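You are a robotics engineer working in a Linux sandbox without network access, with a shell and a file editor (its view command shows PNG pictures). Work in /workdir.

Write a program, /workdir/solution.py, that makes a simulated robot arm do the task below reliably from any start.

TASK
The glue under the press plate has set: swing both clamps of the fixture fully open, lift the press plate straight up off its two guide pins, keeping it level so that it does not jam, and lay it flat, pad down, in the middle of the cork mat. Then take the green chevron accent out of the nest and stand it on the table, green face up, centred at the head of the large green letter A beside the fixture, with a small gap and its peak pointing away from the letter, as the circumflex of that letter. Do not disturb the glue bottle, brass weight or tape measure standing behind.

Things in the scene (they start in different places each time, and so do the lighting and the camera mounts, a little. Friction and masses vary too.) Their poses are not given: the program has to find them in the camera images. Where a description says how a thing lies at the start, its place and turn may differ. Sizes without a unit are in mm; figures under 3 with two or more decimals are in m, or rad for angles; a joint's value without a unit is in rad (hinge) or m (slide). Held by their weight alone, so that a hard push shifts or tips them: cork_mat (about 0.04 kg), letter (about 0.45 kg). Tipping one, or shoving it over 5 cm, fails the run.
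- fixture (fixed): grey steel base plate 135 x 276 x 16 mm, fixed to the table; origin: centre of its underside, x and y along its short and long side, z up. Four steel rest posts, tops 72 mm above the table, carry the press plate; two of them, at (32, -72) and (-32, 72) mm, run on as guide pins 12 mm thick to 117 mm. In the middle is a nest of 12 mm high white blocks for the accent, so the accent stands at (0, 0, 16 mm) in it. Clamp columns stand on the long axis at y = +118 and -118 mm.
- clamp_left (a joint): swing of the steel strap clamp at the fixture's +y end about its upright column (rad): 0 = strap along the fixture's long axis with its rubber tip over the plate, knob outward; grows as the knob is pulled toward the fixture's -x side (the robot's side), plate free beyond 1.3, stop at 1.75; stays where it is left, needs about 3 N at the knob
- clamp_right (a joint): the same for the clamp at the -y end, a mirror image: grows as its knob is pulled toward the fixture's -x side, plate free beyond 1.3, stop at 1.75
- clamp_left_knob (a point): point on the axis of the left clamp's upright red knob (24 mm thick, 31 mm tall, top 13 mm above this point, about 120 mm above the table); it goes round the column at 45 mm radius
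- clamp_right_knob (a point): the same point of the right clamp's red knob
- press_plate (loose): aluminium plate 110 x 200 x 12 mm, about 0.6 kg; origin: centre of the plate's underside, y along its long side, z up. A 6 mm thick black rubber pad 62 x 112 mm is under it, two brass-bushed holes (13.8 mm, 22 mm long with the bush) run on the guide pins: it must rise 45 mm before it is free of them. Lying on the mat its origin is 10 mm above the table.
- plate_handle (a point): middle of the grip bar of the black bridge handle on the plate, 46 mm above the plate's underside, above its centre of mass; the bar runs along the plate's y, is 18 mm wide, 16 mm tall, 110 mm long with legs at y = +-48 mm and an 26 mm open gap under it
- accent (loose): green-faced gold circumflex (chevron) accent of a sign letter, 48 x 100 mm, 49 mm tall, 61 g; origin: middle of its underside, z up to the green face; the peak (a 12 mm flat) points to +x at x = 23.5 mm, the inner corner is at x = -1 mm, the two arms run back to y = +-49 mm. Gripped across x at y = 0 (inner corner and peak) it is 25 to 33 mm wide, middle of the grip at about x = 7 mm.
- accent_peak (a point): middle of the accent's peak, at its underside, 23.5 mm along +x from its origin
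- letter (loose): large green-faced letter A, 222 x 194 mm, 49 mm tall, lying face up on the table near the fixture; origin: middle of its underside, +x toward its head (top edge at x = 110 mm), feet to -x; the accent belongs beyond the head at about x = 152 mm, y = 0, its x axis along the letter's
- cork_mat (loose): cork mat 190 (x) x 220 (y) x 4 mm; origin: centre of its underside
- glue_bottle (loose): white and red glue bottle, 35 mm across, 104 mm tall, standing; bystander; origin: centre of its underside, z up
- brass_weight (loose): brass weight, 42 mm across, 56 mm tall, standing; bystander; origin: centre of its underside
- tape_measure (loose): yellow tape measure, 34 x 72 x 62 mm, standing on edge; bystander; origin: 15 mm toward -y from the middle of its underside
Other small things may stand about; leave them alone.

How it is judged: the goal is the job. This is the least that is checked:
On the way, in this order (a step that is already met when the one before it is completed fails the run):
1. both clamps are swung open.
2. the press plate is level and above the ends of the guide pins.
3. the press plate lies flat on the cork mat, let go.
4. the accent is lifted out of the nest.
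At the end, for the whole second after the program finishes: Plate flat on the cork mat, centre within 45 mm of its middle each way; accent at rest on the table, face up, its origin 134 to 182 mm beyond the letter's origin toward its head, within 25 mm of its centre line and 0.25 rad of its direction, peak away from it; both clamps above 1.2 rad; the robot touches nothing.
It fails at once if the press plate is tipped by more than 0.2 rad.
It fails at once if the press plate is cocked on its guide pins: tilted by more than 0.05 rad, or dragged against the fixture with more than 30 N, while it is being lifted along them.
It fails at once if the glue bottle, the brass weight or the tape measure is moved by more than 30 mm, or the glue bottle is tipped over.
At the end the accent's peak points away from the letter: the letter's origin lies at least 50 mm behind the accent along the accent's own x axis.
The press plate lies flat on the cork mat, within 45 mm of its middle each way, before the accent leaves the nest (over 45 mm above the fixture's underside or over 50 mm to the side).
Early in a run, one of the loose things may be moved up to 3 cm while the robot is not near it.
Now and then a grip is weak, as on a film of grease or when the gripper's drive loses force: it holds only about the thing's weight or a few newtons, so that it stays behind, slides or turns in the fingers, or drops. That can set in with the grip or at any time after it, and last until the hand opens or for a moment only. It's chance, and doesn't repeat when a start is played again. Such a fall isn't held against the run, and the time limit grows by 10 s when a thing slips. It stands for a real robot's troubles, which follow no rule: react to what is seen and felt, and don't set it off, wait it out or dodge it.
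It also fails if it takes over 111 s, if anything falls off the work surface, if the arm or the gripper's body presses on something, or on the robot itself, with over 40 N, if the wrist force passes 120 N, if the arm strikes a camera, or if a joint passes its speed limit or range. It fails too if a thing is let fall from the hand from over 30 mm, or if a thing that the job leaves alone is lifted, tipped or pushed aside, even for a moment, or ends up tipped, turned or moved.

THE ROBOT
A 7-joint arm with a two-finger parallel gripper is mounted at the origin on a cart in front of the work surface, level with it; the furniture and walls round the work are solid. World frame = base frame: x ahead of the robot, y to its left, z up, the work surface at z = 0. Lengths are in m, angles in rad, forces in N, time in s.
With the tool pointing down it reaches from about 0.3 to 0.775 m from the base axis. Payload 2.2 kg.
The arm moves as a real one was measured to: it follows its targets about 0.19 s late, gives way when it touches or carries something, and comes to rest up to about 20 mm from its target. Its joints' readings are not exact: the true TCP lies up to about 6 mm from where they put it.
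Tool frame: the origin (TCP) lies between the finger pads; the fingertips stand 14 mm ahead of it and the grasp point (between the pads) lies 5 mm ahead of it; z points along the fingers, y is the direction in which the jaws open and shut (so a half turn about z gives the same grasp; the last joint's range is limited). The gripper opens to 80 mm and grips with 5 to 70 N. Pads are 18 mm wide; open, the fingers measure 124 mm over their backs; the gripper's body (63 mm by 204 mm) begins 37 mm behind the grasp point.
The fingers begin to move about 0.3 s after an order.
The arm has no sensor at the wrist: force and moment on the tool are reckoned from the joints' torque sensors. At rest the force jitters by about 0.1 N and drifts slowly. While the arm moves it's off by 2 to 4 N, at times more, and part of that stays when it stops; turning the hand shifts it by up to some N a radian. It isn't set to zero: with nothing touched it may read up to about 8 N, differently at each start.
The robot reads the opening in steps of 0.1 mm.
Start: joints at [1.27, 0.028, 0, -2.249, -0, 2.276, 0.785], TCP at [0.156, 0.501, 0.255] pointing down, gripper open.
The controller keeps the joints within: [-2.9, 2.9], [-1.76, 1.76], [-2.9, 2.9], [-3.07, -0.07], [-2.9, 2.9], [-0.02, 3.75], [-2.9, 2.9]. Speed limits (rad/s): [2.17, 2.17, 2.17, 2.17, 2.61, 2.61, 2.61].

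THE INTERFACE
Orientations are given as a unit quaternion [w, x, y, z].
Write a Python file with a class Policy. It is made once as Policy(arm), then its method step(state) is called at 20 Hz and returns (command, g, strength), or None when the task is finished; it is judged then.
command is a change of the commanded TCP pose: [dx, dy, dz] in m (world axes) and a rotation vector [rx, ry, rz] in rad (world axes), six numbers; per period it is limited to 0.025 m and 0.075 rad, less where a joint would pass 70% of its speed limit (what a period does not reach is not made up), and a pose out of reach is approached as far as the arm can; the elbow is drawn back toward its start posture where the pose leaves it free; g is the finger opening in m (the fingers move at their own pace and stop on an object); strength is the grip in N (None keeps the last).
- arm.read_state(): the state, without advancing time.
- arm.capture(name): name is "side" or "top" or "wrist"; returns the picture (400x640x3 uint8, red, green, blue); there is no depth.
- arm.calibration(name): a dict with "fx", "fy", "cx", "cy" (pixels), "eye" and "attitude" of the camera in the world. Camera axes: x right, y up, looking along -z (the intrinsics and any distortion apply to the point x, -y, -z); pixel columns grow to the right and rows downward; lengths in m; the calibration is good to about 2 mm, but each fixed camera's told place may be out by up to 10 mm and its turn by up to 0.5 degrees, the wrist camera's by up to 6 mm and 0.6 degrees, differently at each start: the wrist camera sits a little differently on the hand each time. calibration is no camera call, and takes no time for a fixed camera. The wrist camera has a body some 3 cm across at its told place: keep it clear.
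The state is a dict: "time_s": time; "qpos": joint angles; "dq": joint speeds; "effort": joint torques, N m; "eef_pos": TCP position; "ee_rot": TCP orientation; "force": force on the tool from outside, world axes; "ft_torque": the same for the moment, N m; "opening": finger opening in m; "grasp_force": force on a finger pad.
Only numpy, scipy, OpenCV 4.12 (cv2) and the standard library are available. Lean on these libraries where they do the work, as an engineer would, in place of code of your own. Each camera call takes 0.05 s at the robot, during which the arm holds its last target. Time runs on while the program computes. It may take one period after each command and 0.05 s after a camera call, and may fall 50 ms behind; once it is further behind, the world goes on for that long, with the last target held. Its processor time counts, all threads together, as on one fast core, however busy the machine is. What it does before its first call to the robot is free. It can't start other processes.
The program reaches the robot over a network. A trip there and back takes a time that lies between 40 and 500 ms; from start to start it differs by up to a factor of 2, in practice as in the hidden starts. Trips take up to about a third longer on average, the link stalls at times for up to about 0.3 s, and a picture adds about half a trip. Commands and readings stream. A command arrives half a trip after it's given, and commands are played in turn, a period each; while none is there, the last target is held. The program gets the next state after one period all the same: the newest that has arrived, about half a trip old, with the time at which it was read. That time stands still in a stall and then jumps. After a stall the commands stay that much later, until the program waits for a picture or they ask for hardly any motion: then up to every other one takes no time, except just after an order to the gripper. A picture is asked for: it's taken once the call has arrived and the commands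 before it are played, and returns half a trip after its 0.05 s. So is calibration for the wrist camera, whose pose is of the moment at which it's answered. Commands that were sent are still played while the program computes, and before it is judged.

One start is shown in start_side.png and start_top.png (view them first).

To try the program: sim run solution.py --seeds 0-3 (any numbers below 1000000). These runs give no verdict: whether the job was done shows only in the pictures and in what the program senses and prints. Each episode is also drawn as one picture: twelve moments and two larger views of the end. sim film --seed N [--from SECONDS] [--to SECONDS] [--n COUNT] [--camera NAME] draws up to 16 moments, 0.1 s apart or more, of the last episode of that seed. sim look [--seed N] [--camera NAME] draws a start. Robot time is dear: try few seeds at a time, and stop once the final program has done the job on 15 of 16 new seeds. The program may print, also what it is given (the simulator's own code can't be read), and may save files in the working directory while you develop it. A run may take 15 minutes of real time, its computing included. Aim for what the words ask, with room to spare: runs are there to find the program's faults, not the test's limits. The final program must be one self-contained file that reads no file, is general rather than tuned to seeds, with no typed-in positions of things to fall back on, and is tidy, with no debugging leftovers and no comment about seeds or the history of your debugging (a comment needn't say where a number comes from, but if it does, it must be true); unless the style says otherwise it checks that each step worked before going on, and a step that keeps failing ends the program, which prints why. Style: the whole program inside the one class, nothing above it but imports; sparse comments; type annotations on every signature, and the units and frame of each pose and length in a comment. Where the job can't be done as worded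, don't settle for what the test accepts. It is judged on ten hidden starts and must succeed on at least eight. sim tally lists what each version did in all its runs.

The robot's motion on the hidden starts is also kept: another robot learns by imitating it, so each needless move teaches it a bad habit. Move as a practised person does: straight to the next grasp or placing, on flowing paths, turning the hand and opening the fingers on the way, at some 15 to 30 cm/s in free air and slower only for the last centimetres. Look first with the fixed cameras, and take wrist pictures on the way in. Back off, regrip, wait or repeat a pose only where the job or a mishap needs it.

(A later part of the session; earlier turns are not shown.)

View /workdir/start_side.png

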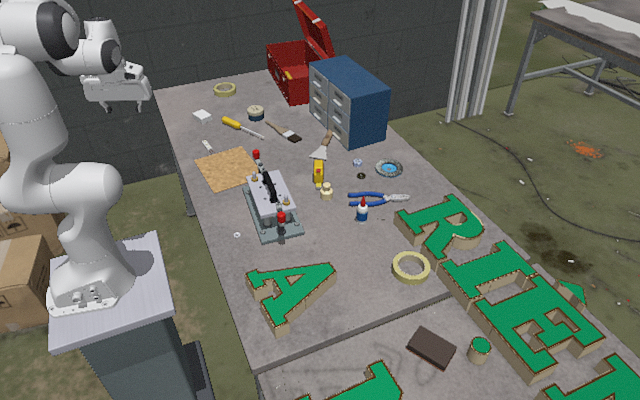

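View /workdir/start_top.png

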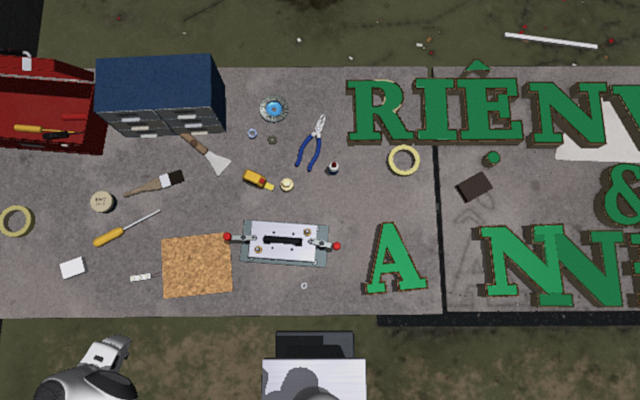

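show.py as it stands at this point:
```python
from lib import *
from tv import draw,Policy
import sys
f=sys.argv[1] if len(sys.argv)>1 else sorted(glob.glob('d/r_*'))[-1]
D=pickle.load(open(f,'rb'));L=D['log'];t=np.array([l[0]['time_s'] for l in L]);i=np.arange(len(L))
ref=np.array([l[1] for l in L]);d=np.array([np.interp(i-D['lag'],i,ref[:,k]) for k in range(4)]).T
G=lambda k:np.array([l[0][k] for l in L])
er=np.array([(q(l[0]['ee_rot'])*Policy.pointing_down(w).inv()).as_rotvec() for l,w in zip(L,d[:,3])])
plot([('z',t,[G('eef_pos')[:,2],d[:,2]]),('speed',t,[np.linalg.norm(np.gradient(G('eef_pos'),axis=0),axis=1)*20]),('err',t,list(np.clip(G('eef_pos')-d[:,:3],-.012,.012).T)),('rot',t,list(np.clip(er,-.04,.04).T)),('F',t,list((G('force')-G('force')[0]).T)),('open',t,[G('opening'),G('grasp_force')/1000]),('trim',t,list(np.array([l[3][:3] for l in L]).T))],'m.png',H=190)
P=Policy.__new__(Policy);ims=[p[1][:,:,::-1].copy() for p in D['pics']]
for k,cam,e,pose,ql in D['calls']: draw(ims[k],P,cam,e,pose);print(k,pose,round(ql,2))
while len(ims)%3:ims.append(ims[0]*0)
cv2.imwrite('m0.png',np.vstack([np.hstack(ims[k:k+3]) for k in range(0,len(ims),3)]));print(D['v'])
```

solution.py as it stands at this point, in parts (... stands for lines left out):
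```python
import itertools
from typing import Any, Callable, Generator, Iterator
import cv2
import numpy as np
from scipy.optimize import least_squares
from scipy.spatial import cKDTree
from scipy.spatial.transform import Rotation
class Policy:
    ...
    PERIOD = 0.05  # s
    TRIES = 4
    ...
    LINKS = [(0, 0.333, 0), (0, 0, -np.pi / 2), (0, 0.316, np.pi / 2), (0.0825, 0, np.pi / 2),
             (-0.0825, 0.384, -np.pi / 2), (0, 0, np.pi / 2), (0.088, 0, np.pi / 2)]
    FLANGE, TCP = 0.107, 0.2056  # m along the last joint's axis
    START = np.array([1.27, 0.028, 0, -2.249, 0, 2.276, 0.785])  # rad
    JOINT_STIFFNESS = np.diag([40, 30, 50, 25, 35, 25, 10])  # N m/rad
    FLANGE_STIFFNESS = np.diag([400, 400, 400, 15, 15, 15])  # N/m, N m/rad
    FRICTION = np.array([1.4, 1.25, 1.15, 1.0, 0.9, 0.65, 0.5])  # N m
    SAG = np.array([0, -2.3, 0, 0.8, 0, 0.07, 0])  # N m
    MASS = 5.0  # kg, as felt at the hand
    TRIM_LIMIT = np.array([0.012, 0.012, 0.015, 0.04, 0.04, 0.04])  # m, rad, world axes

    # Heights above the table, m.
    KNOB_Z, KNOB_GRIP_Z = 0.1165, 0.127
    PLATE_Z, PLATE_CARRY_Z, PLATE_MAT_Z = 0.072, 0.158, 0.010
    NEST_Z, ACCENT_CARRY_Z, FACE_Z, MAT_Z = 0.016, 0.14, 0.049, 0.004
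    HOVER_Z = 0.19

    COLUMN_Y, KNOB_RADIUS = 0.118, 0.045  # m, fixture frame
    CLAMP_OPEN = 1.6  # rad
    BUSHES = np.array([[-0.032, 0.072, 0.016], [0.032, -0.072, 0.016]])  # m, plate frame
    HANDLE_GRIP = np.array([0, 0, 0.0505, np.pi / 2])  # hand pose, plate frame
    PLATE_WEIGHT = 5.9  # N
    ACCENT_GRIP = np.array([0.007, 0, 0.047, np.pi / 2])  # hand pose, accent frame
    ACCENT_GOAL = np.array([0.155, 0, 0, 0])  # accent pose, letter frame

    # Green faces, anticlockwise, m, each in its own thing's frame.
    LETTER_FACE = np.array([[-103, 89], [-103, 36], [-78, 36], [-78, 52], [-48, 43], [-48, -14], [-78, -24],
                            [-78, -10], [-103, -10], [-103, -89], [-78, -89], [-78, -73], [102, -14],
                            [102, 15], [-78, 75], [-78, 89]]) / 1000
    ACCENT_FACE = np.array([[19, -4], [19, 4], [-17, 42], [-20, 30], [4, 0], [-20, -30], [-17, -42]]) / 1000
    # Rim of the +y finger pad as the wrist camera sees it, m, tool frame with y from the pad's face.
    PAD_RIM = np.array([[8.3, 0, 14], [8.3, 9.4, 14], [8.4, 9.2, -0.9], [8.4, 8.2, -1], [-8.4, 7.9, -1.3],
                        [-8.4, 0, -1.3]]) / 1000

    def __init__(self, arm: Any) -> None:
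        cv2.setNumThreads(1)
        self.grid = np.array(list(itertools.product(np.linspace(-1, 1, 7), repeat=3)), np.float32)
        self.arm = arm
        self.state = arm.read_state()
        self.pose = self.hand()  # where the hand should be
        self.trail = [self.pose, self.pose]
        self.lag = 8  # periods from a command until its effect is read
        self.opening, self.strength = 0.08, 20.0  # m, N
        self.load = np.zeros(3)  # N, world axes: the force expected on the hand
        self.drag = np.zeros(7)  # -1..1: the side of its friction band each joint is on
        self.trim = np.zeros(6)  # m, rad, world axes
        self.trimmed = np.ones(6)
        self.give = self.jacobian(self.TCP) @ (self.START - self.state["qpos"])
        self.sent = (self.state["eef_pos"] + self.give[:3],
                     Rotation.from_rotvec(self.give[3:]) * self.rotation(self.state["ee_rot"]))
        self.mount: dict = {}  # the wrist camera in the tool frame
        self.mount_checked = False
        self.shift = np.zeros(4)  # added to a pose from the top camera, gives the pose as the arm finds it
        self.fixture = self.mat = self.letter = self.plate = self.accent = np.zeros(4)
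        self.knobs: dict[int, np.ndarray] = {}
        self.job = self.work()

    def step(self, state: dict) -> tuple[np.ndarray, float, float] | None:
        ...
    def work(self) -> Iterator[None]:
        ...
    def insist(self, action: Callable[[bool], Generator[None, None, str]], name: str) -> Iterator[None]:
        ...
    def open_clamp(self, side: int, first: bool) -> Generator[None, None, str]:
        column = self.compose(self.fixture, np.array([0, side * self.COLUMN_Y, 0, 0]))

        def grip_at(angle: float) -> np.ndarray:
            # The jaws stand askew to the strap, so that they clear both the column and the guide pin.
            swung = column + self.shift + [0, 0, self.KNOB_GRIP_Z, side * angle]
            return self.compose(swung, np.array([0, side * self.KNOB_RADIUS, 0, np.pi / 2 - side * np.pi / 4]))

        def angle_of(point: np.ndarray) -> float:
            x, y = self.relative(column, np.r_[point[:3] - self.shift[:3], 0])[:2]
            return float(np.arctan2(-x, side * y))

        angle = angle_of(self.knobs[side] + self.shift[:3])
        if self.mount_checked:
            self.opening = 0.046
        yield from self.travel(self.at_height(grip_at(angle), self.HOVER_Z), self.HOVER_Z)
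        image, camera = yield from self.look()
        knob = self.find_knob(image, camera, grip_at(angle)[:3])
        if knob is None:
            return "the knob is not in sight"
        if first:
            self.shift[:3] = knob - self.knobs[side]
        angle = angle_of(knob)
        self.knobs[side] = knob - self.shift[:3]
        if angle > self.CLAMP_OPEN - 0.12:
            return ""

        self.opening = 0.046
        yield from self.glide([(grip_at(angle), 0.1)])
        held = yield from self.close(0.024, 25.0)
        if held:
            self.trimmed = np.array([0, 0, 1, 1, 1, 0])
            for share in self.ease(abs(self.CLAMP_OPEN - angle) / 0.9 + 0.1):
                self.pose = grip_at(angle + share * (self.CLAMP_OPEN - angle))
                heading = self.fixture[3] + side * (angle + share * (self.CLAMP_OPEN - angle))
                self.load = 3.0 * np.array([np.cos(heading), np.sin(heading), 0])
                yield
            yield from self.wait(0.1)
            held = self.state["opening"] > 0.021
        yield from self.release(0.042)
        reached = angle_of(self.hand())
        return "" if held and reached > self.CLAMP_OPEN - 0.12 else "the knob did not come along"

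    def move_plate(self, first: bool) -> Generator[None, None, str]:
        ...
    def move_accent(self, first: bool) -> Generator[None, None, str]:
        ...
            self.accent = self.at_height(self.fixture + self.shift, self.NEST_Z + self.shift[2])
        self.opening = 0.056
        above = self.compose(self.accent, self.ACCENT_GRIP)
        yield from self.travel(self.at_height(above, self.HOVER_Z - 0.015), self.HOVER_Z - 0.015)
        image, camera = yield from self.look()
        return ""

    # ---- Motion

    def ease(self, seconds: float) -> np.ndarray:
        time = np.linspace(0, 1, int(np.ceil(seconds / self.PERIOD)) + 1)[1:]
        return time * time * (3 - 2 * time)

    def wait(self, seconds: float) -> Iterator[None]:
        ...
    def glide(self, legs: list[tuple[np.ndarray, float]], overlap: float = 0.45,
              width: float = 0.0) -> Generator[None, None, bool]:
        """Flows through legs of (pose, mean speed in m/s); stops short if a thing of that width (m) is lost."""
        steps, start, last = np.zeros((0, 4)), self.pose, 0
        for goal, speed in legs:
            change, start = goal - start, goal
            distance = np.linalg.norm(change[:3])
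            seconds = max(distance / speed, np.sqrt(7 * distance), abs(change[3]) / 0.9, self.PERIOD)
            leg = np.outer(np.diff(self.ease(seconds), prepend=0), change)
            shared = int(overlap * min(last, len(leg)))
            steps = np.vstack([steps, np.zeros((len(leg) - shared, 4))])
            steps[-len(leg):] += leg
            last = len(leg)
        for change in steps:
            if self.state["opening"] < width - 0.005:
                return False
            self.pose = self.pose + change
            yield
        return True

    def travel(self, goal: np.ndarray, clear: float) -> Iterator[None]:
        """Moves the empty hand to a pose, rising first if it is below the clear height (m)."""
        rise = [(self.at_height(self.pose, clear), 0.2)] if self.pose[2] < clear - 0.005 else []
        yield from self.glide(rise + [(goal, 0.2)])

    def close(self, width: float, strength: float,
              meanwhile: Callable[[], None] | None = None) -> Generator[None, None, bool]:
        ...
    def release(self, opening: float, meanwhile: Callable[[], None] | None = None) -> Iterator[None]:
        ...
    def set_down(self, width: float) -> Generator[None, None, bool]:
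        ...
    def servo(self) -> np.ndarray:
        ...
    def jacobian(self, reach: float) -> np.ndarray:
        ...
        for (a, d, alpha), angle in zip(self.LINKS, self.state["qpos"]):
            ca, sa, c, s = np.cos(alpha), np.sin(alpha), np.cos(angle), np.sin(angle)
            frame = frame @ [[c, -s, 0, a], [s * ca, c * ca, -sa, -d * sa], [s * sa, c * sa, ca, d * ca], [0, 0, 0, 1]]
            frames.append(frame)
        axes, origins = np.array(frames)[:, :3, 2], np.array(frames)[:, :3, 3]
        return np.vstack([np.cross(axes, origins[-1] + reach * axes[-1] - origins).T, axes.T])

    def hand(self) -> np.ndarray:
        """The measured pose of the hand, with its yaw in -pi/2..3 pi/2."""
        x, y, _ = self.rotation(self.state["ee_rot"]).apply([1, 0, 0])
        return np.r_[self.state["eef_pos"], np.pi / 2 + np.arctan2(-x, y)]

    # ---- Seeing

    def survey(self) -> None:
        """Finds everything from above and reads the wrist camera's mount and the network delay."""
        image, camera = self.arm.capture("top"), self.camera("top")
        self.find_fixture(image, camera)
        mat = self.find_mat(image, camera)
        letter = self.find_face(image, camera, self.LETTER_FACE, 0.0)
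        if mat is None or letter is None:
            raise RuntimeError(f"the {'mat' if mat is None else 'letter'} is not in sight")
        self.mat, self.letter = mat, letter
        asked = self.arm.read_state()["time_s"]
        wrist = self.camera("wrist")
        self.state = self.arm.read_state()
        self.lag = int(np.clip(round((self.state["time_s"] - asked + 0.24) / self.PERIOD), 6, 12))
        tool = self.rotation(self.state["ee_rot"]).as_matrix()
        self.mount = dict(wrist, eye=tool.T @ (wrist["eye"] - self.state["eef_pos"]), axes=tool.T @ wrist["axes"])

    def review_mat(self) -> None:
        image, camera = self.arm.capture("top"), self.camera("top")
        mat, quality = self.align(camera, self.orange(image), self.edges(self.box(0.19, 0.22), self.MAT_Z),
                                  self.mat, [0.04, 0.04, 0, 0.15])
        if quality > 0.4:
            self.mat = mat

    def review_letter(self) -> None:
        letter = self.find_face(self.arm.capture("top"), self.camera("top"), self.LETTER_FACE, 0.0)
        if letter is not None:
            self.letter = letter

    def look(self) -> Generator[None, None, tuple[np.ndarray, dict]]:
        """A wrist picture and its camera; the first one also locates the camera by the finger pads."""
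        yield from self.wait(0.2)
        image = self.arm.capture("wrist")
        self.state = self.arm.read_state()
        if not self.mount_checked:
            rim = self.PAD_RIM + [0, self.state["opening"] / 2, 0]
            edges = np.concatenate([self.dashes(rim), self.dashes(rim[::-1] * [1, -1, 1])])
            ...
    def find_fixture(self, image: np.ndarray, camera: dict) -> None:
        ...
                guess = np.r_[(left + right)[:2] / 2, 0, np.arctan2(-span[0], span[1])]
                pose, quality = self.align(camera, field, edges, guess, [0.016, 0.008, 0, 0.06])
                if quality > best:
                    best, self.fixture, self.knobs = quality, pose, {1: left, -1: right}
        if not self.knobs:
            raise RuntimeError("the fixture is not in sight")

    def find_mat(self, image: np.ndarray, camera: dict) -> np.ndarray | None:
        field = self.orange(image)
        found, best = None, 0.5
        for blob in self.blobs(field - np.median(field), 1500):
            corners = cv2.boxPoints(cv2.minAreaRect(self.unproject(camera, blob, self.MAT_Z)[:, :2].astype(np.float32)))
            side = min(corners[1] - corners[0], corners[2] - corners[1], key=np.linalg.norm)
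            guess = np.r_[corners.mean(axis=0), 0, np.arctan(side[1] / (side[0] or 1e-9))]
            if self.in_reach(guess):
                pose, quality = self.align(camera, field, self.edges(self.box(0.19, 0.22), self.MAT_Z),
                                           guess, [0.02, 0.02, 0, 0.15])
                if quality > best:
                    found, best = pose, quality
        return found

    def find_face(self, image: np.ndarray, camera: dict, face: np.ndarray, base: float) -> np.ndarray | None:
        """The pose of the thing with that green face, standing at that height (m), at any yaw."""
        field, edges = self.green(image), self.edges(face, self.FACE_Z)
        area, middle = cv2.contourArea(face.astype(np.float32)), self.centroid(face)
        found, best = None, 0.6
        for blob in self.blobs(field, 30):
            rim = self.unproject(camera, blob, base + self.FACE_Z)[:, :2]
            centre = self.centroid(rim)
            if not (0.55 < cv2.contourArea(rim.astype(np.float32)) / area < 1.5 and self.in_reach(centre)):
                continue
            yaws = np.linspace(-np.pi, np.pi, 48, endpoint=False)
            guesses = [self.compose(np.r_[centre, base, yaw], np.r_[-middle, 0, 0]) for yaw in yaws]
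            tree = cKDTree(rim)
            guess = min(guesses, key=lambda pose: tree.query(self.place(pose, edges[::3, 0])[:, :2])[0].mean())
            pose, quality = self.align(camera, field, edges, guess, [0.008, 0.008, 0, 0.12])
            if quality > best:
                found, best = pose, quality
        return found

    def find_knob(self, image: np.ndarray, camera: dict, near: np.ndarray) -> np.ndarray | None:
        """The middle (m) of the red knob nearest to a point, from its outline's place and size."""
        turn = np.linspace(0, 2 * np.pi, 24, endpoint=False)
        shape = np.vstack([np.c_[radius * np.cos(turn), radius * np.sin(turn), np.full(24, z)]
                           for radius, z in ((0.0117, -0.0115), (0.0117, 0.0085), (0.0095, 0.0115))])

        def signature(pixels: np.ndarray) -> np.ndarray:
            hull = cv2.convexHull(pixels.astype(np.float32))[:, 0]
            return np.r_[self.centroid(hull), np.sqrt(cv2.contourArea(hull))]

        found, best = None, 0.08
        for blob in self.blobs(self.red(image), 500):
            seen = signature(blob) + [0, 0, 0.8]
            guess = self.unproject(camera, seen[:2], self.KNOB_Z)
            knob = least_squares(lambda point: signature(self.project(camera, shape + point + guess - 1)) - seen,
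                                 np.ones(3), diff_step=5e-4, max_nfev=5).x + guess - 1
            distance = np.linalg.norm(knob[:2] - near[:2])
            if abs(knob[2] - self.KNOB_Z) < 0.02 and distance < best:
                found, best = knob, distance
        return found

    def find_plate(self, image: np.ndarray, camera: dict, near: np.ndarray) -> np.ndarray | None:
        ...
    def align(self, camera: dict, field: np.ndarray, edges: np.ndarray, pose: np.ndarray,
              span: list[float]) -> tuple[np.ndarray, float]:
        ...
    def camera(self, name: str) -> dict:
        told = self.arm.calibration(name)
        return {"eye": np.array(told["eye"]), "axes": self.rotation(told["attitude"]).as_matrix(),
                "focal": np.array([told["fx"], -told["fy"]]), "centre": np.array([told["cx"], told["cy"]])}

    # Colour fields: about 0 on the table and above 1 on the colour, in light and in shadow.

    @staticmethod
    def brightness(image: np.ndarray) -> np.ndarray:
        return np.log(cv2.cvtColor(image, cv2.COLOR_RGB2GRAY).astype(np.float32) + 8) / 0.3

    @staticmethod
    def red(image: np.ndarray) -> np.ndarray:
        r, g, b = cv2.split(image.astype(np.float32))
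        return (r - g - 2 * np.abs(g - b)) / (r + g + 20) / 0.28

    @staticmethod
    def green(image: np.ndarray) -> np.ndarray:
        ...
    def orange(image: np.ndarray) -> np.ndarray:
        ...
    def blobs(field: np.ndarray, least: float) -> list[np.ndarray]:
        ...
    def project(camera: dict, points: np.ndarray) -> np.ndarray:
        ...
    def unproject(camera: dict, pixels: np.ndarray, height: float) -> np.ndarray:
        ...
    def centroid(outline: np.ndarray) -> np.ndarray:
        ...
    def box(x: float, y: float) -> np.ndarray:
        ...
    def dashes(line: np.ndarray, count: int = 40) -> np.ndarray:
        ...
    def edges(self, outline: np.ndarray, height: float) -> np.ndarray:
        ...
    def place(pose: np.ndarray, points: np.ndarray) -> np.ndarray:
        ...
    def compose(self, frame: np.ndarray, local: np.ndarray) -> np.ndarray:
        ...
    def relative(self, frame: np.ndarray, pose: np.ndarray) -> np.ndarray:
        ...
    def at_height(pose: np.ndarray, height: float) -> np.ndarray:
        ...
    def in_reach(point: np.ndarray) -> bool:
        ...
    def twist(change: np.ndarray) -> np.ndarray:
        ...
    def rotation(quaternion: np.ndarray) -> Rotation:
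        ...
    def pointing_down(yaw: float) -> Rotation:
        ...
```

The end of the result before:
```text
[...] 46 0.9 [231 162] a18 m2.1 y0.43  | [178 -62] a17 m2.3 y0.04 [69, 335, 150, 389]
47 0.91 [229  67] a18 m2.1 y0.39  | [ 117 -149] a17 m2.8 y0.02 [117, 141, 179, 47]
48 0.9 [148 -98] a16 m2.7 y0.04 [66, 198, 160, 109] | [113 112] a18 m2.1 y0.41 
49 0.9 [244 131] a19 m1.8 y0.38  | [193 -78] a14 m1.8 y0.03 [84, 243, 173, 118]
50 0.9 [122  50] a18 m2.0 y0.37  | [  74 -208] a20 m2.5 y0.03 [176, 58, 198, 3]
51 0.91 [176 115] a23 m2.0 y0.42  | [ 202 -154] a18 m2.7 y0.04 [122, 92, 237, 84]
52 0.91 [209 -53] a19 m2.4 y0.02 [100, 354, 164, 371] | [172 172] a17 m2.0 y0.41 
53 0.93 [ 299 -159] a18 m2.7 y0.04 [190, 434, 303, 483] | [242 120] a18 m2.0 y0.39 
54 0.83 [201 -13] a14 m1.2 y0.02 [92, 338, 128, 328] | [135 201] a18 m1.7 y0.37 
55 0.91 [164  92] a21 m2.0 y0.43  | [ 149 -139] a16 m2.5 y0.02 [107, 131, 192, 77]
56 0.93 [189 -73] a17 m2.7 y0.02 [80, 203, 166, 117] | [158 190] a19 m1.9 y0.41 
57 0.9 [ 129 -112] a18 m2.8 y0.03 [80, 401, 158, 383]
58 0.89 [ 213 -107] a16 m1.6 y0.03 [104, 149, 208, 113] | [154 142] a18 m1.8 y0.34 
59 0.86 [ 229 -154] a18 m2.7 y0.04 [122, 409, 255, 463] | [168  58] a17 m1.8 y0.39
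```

```bash
cd /workdir; python3 - <<'E'
s=open('solution.py').read()
def rep(a,b):
    global s
    assert s.count(a)==1,a
    s=s.replace(a,b)
def between(a,b,new):
    global s
    i=s.index(a);j=s.index(b,i);s=s[:i]+new+s[j:]
between("    ACCENT_GRIP =","    ACCENT_GOAL",'''    # Hand poses in the accent's frame, with the width held (m): across the peak, or across either arm.
    ACCENT_GRIPS = [(np.array([0.007, 0, 0.049, np.pi / 2]), 0.031),
                    (np.array([-0.0056, 0.0234, 0.049, np.pi / 2 + 0.69]), 0.02),
                    (np.array([-0.0056, -0.0234, 0.049, np.pi / 2 - 0.69]), 0.02)]
''')
between("    ACCENT_FACE =","    # Rim",'''    ACCENT_FACE = np.array([[19.5, -5], [19.5, 5], [-17.5, 46], [-17.5, -46]]) / 1000
''')
between("    LETTER_FACE =","    ACCENT_FACE",'''    LETTER_FACE = np.array([[-102, 89], [-102, 37], [-77, 37], [-77, 54], [-46, 44], [-46, -13], [-77, -24],
                            [-77, -10], [-102, -10], [-102, -89], [-77, -89], [-77, -73], [102, -13],
                            [102, 16], [-77, 75], [-77, 89]]) / 1000
''')
rep("    HOVER_Z = 0.19\n","    HOVER_Z = 0.19\n    JAWS_READY = 0.048  # m, round a knob or the handle\n")
rep("        self.knobs: dict[int, np.ndarray] = {}\n","        self.knobs: dict[int, np.ndarray] = {}  # m, by side\n        self.bottles: list[np.ndarray] = []  # m\n")
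rep("            self.opening = 0.046\n        yield from self.travel(self.at_height(grip_at(angle), self.HOVER_Z), self.HOVER_Z)","            self.opening = self.JAWS_READY\n        yield from self.travel(self.at_height(grip_at(angle), self.HOVER_Z))")
between("        self.opening = 0.046\n        yield from self.glide([(grip_at","    # ---- Motion",'''        held = yield from self.grasp(grip_at(angle), self.JAWS_READY, 0.024, 25.0)
        if held:
            self.trimmed = np.array([0, 0, 0, 1, 1, 0])
            for now in angle + (self.CLAMP_OPEN - angle) * self.ease(abs(self.CLAMP_OPEN - angle) / 0.9 + 0.1):
                self.pose = grip_at(now)
                heading = self.fixture[3] + side * now
                self.load = 3.0 * np.array([np.cos(heading), np.sin(heading), 0])
                yield
            yield from self.wait(0.1)
        held = (yield from self.release(self.JAWS_READY)) > 0.021 and held
        reached = angle_of(self.hand())
        self.knobs[side] = self.at_height(self.hand(), knob[2])[:3] - self.shift[:3]
        return "" if held and reached > self.CLAMP_OPEN - 0.12 else "the knob did not come along"

    def move_plate(self, first: bool) -> Generator[None, None, str]:
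        on_pins = self.at_height(self.fixture, self.PLATE_Z)
        if first:
            self.plate = on_pins + self.shift
        plate = yield from self.approach(self.plate, lambda pose: self.compose(pose, self.HANDLE_GRIP),
                                         self.HOVER_Z + 0.01, self.find_plate)
        if plate is None:
            raise RuntimeError("the press plate is not in sight")
        self.plate = plate
        if first:
            self.shift = plate - on_pins
        if self.is_near(plate, self.plate_goal(), 0.02, 0.3) and plate[2] < self.plate_goal()[2] + 0.006:
            return ""

        if not (yield from self.grasp(self.compose(plate, self.HANDLE_GRIP), self.JAWS_READY, 0.018, 60.0,
                                      self.review_mat)):
            yield from self.release(self.JAWS_READY)
            return "no firm grip on the handle"
        self.pose = self.hand()
        grip = self.relative(plate, self.pose)
        self.load = np.array([0, 0, -self.PLATE_WEIGHT])
        goal = self.compose(self.plate_goal(), grip)
        trouble = yield from self.carry(goal, self.PLATE_CARRY_Z + grip[2], 0.055, 0.2)
        yield from self.release(0.054, None if trouble else self.review_letter)
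        self.plate = self.at_height(self.hand() - [0, 0, 0, grip[3]], min(plate[2], self.hand()[2] - grip[2]))
        return trouble

    def plate_goal(self) -> np.ndarray:
        return self.at_height(self.mat, self.PLATE_MAT_Z) + self.shift

    def move_accent(self, first: bool) -> Generator[None, None, str]:
        if first:
            self.accent = self.at_height(self.fixture, self.NEST_Z) + self.shift
        else:
            self.opening = 0.054
        goal = self.compose(self.letter + self.shift, self.ACCENT_GOAL)
        accent = yield from self.approach(self.accent, lambda pose: self.plan_accent(pose, goal)[0],
                                          self.HOVER_Z - 0.015, self.find_accent)
        if accent is None:
            raise RuntimeError("the accent is not in sight with its green face up")
        self.accent = accent
        if self.is_near(accent, goal, 0.01, 0.1):
            return ""

        pick, place, width = self.plan_accent(accent, goal)
        if not (yield from self.grasp(pick, width + 0.023, width, 30.0)):
            yield from self.release(width + 0.023)
            return "no firm grip on the accent"
        trouble = yield from self.carry(place, self.ACCENT_CARRY_Z + pick[2] - accent[2], 0.12, 0.3)
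        yield from self.release(width + 0.014)
        self.accent = self.at_height(self.compose(self.hand(), self.relative(pick, accent)), goal[2])
        if trouble:
            return trouble

        yield from self.glide([(self.at_height(self.pose, 0.15), 0.15)])
        image, camera = yield from self.look()
        accent = self.find_accent(image, camera, goal)
        letter, quality = self.align(camera, self.green(image), self.edges(self.LETTER_FACE, self.FACE_Z),
                                     self.letter + self.shift, [0.02, 0.02, 0, 0.1])
        if quality > 0.6:
            self.letter = letter - self.shift
            goal = self.compose(letter, self.ACCENT_GOAL)
        return "" if accent is not None and self.is_near(accent, goal, 0.014, 0.14) else "the accent is out of place"

    def plan_accent(self, accent: np.ndarray, goal: np.ndarray) -> tuple[np.ndarray, np.ndarray, float]:
        """Hand poses to pick and to place and the width held (m), for the first grip with room round the hand."""
        posts = [self.place(self.fixture, np.array([x, y, 0])) for x, y in
                 [*self.BUSHES[:, :2], (0, self.COLUMN_Y), (0, -self.COLUMN_Y)]]
        tall = np.array(posts + list(self.knobs.values()) + self.bottles) + self.shift[:3]
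        best, plan = -np.inf, None
        for (grip, width), flip in itertools.product(self.ACCENT_GRIPS, (0, np.pi)):
            hands = [self.compose(pose, grip + [0, 0, 0, flip]) for pose in (accent, goal)]
            room = 0.025
            for hand in hands:
                bearing = np.arctan2(hand[1], hand[0])
                twist = self.wrap(hand[3] - bearing - np.pi / 4)  # about the last joint's angle, negated
                hand[3] = bearing + np.pi / 4 + twist
                local = np.array([self.relative(hand, np.r_[point, 0])[:2] for point in tall])
                room = min(room, np.max(np.abs(local) - [0.032, 0.102], axis=1).min(), 2.6 - abs(twist))
            if room > best:
                best, plan = room, (*hands, width)
        return plan

    def approach(self, thing: np.ndarray, grip_on: Callable[[np.ndarray], np.ndarray], height: float,
                 find: Callable[[np.ndarray, dict, np.ndarray], np.ndarray | None]
                 ) -> Generator[None, None, np.ndarray | None]:
        """Comes over a thing at that height (m) and returns its pose as seen from there."""
        searching = False
        for _ in range(5):
            yield from self.travel(self.at_height(grip_on(thing), height + 0.11 * searching))
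            image, camera = yield from self.look()
            seen = find(image, camera, thing)
            if seen is None:
                if searching:
                    break
                searching = True
            elif not searching and self.is_near(grip_on(seen), self.pose, 0.015, 0.2):
                return seen
            else:
                thing, searching = seen, False
        return None

    def grasp(self, pose: np.ndarray, opening: float, width: float, strength: float,
              meanwhile: Callable[[], None] | None = None) -> Generator[None, None, bool]:
        """Comes down with that opening (m) on a thing of that width (m) and tells whether it is held firmly."""
        self.opening = opening
        if not (yield from self.glide([(pose, 0.1)])):
            self.pose = self.hand()
            return False
        self.opening, self.strength = 0.0, strength
        yield
        if meanwhile:
            meanwhile()
        for _ in range(round(1.5 / self.PERIOD)):
            if self.state["grasp_force"] > 0.7 * strength:
                break
            yield
        return abs(self.state["opening"] - width) < 0.006 and self.state["grasp_force"] > 0.5 * strength

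    def carry(self, goal: np.ndarray, height: float, lift_speed: float, overlap: float) -> Generator[None, None, str]:
        """Takes the held thing straight up to a hand height (m), across and down until it rests."""
        width = self.state["opening"]
        arrived = yield from self.glide([(self.at_height(self.pose, height), lift_speed),
                                         (self.at_height(goal, height), 0.19),
                                         (goal + [0, 0, 0.003, 0], 0.12)], overlap, width)
        if not arrived:
            self.pose = self.hand()
        self.trimmed = np.array([0, 0, 0, 1, 1, 1])
        self.load = np.zeros(3)
        while self.holds(width):
            if self.pose[2] < goal[2] - 0.025:
                raise RuntimeError("nothing supports the thing in the hand")
            yield from self.glide([(self.pose - [0, 0, 0.009, 0], 0.035)], width=width)
            yield from self.wait(self.lag * self.PERIOD)
            if self.holds(width) and self.hand()[2] > self.pose[2] + 0.002:
                return "" if self.is_near(self.hand(), goal, 0.015, 0.1) else "it caught on something"
        return "it slipped from the fingers"

    def release(self, opening: float, meanwhile: Callable[[], None] | None = None) -> Generator[None, None, float]:
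        """Opens the fingers to that opening (m), waits until they come away and returns the last width held."""
        self.opening, self.load = opening, np.zeros(3)
        yield
        if meanwhile:
            meanwhile()
        yield from self.wait(0.15)
        width = self.state["opening"]
        for _ in range(round(2.0 / self.PERIOD)):
            if self.state["opening"] > min(max(width + 0.003, opening - 0.022), opening - 0.002):
                self.trimmed = np.ones(6)
                return width
            yield
        raise RuntimeError("the fingers do not open")

    def holds(self, width: float) -> bool:
        return self.state["opening"] > width - 0.011

''')
rep('''stops short if a thing of that width (m) is lost."""''','''stops short on a push or if the width held (m) is lost."""''')
rep('''        for change in steps:
            if self.state["opening"] < width - 0.005:
''','''        force = self.state["force"]
        for change in steps:
            if not self.holds(width) or np.linalg.norm(self.state["force"] - force) > self.PUSH_LIMIT:
''')
rep("    TRIES = 4\n","    TRIES = 4\n    PUSH_LIMIT = 20.0  # N\n")
between("    def travel(","    def servo",'''    def travel(self, goal: np.ndarray) -> Iterator[None]:
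        """Moves the empty hand to a pose above the work, rising first if it is low."""
        rise = [(self.at_height(self.pose, goal[2]), 0.2)] if self.pose[2] < min(goal[2], self.HOVER_Z) - 0.02 else []
        if not (yield from self.glide(rise + [(goal, 0.2)])):
            raise RuntimeError("the hand ran into something")

''')
rep('''        self.mat, self.letter = mat, letter
''','''        self.mat, self.letter = mat, letter
        self.bottles = self.find_bottles(image, camera)
''')
rep("self.find_face(image, camera, self.LETTER_FACE, 0.0)","self.find_face(image, camera, self.LETTER_FACE, [0.0])")
between("    def review_letter","    def look",'''    def review_letter(self) -> None:
        image, camera = self.arm.capture("top"), self.camera("top")
        letter = self.find_face(image, camera, self.LETTER_FACE, [0.0])
        if letter is not None:
            self.letter = letter
        self.bottles = self.find_bottles(image, camera) or self.bottles

''')
rep("    def find_mat(",'''    def find_bottles(self, image: np.ndarray, camera: dict) -> list[np.ndarray]:
        """Red nozzles (m) close behind the fixture; red on yellow is the tape measure's button."""
        yellow = cv2.dilate(self.orange(image), np.ones((9, 9), np.uint8))
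        found = []
        for blob in self.blobs(self.red(image) + 0.4, 3):
            column, row = pixel = self.centroid(blob)
            spot = self.unproject(camera, pixel, 0.09)
            x, y = self.relative(self.fixture, np.r_[spot, 0])[:2]
            if 0.05 < x < 0.35 and abs(y) < 0.3 and yellow[int(row), int(column)] < 2.1:
                found.append(spot)
        return found

    def find_mat(''')
between("    def find_face","    def find_knob",'''    def find_face(self, image: np.ndarray, camera: dict, face: np.ndarray, bases: list[float]) -> np.ndarray | None:
        """The pose, at any yaw, of the thing with that green face, standing at one of those heights (m)."""
        field, edges = self.green(image), self.edges(face, self.FACE_Z)
        area, middle = cv2.contourArea(face.astype(np.float32)), self.centroid(face)
        found, best = None, 0.6
        for blob, base in itertools.product(self.blobs(field, 200), bases):
            rim = self.unproject(camera, blob, base + self.FACE_Z)[:, :2]
            centre = self.centroid(rim)
            if not (0.65 < cv2.contourArea(rim.astype(np.float32)) / area < 1.3 and self.in_reach(centre)):
                continue
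            yaws = np.linspace(-np.pi, np.pi, 48, endpoint=False)
            guesses = [self.compose(np.r_[centre, base, yaw], np.r_[-middle, 0, 0]) for yaw in yaws]
            tree = cKDTree(rim)
            guess = min(guesses, key=lambda pose: tree.query(self.place(pose, edges[::3, 0])[:, :2])[0].mean())
            pose, quality = self.align(camera, field, edges, guess, [0.008, 0.008, 0, 0.12])
            if quality > best:
                found, best = pose, quality
        return found

    def find_accent(self, image: np.ndarray, camera: dict, near: np.ndarray) -> np.ndarray | None:
        """The accent standing on the table, in the fixture or on the letter."""
        heights = self.shift[2] + np.array([0, self.NEST_Z, self.FACE_Z])
        return self.find_face(image, camera, self.ACCENT_FACE, list(heights))

''')
rep("    @staticmethod\n    def in_reach",'''    def is_near(self, pose: np.ndarray, other: np.ndarray, distance: float, angle: float) -> bool:
        """Whether two poses agree in plan, to that distance (m) and angle (rad)."""
        return np.linalg.norm(pose[:2] - other[:2]) < distance and abs(self.wrap(pose[3] - other[3])) < angle

    @staticmethod
    def wrap(angle: float) -> float:
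        return (angle + np.pi) % (2 * np.pi) - np.pi

    @staticmethod
    def in_reach''')
between("    def hand(","    # ---- Seeing",'''    def hand(self) -> np.ndarray:
        """The measured pose of the hand, its yaw counted on as the last joint winds."""
        x, y, _ = self.rotation(self.state["ee_rot"]).apply([1, 0, 0])
        wound = self.state["qpos"] @ [1, 0, 1, 0, 0, 0, -1] + np.pi / 4
        return np.r_[self.state["eef_pos"], wound + self.wrap(np.arctan2(y, x) - wound)]

''')
open('solution.py','w').write(s)
E
cat solution.py wrap.txt > dev.py; sim run dev.py --seeds 8; python3 show.py
```

View /workdir/m.png

View /workdir/m0.png

```text
seed 8: ran (35.26 s)
  peaks (forces smoothed over 0.04 s; joint_speed as a share of its limit): {'wrist_N': 14.92, 'joint_speed': 0.64}
  printed:
    Done.
    /workdir/d/r_17992229018.pkl lag 7 shift [0.0062 0.0021 0.0049 0.0416] mount [ 0.0774 -0.0126 -0.0743]
seed 8 drawn, picture: /workdir/pics/film_5_8.png
1 run
0 [ 0.6152 -0.0766  0.      0.0815] 0.88
0 [ 0.417  -0.3389  0.     -0.0914] 0.88
0 [0.5491 0.2435 0.     0.0163] 0.99
1 [-0.003  -0.0011 -0.0049  0.    ] 0.87
4 [ 0.4337 -0.3344  0.     -0.0896] 0.88
5 [0.5492 0.2435 0.     0.0163] 0.99
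6 [ 0.6159 -0.069   0.0049  0.1087] 0.63
6 [ 0.6226 -0.0743  0.0209  0.1028] 0.92
7 [0.7121 0.2585 0.0049 0.0415] 0.91
7 [0.7185 0.2609 0.0209 0.0474] 0.56
7 [0.5566 0.2412 0.0049 0.0394] 0.69
{'fixture': array([ 0.6152, -0.0766,  0.    ,  0.0815]), 'mat': array([ 0.4337, -0.3344,  0.    , -0.0896]), 'letter': array([ 0.5504,  0.2391,  0.    , -0.0022]), 'plate': array([ 0.4399, -0.3327,  0.0118, -0.05  ]), 'accent': array([0.7157, 0.2578, 0.0049, 0.0513]), 'shift': array([0.0062, 0.0021, 0.0049, 0.0416])}
```

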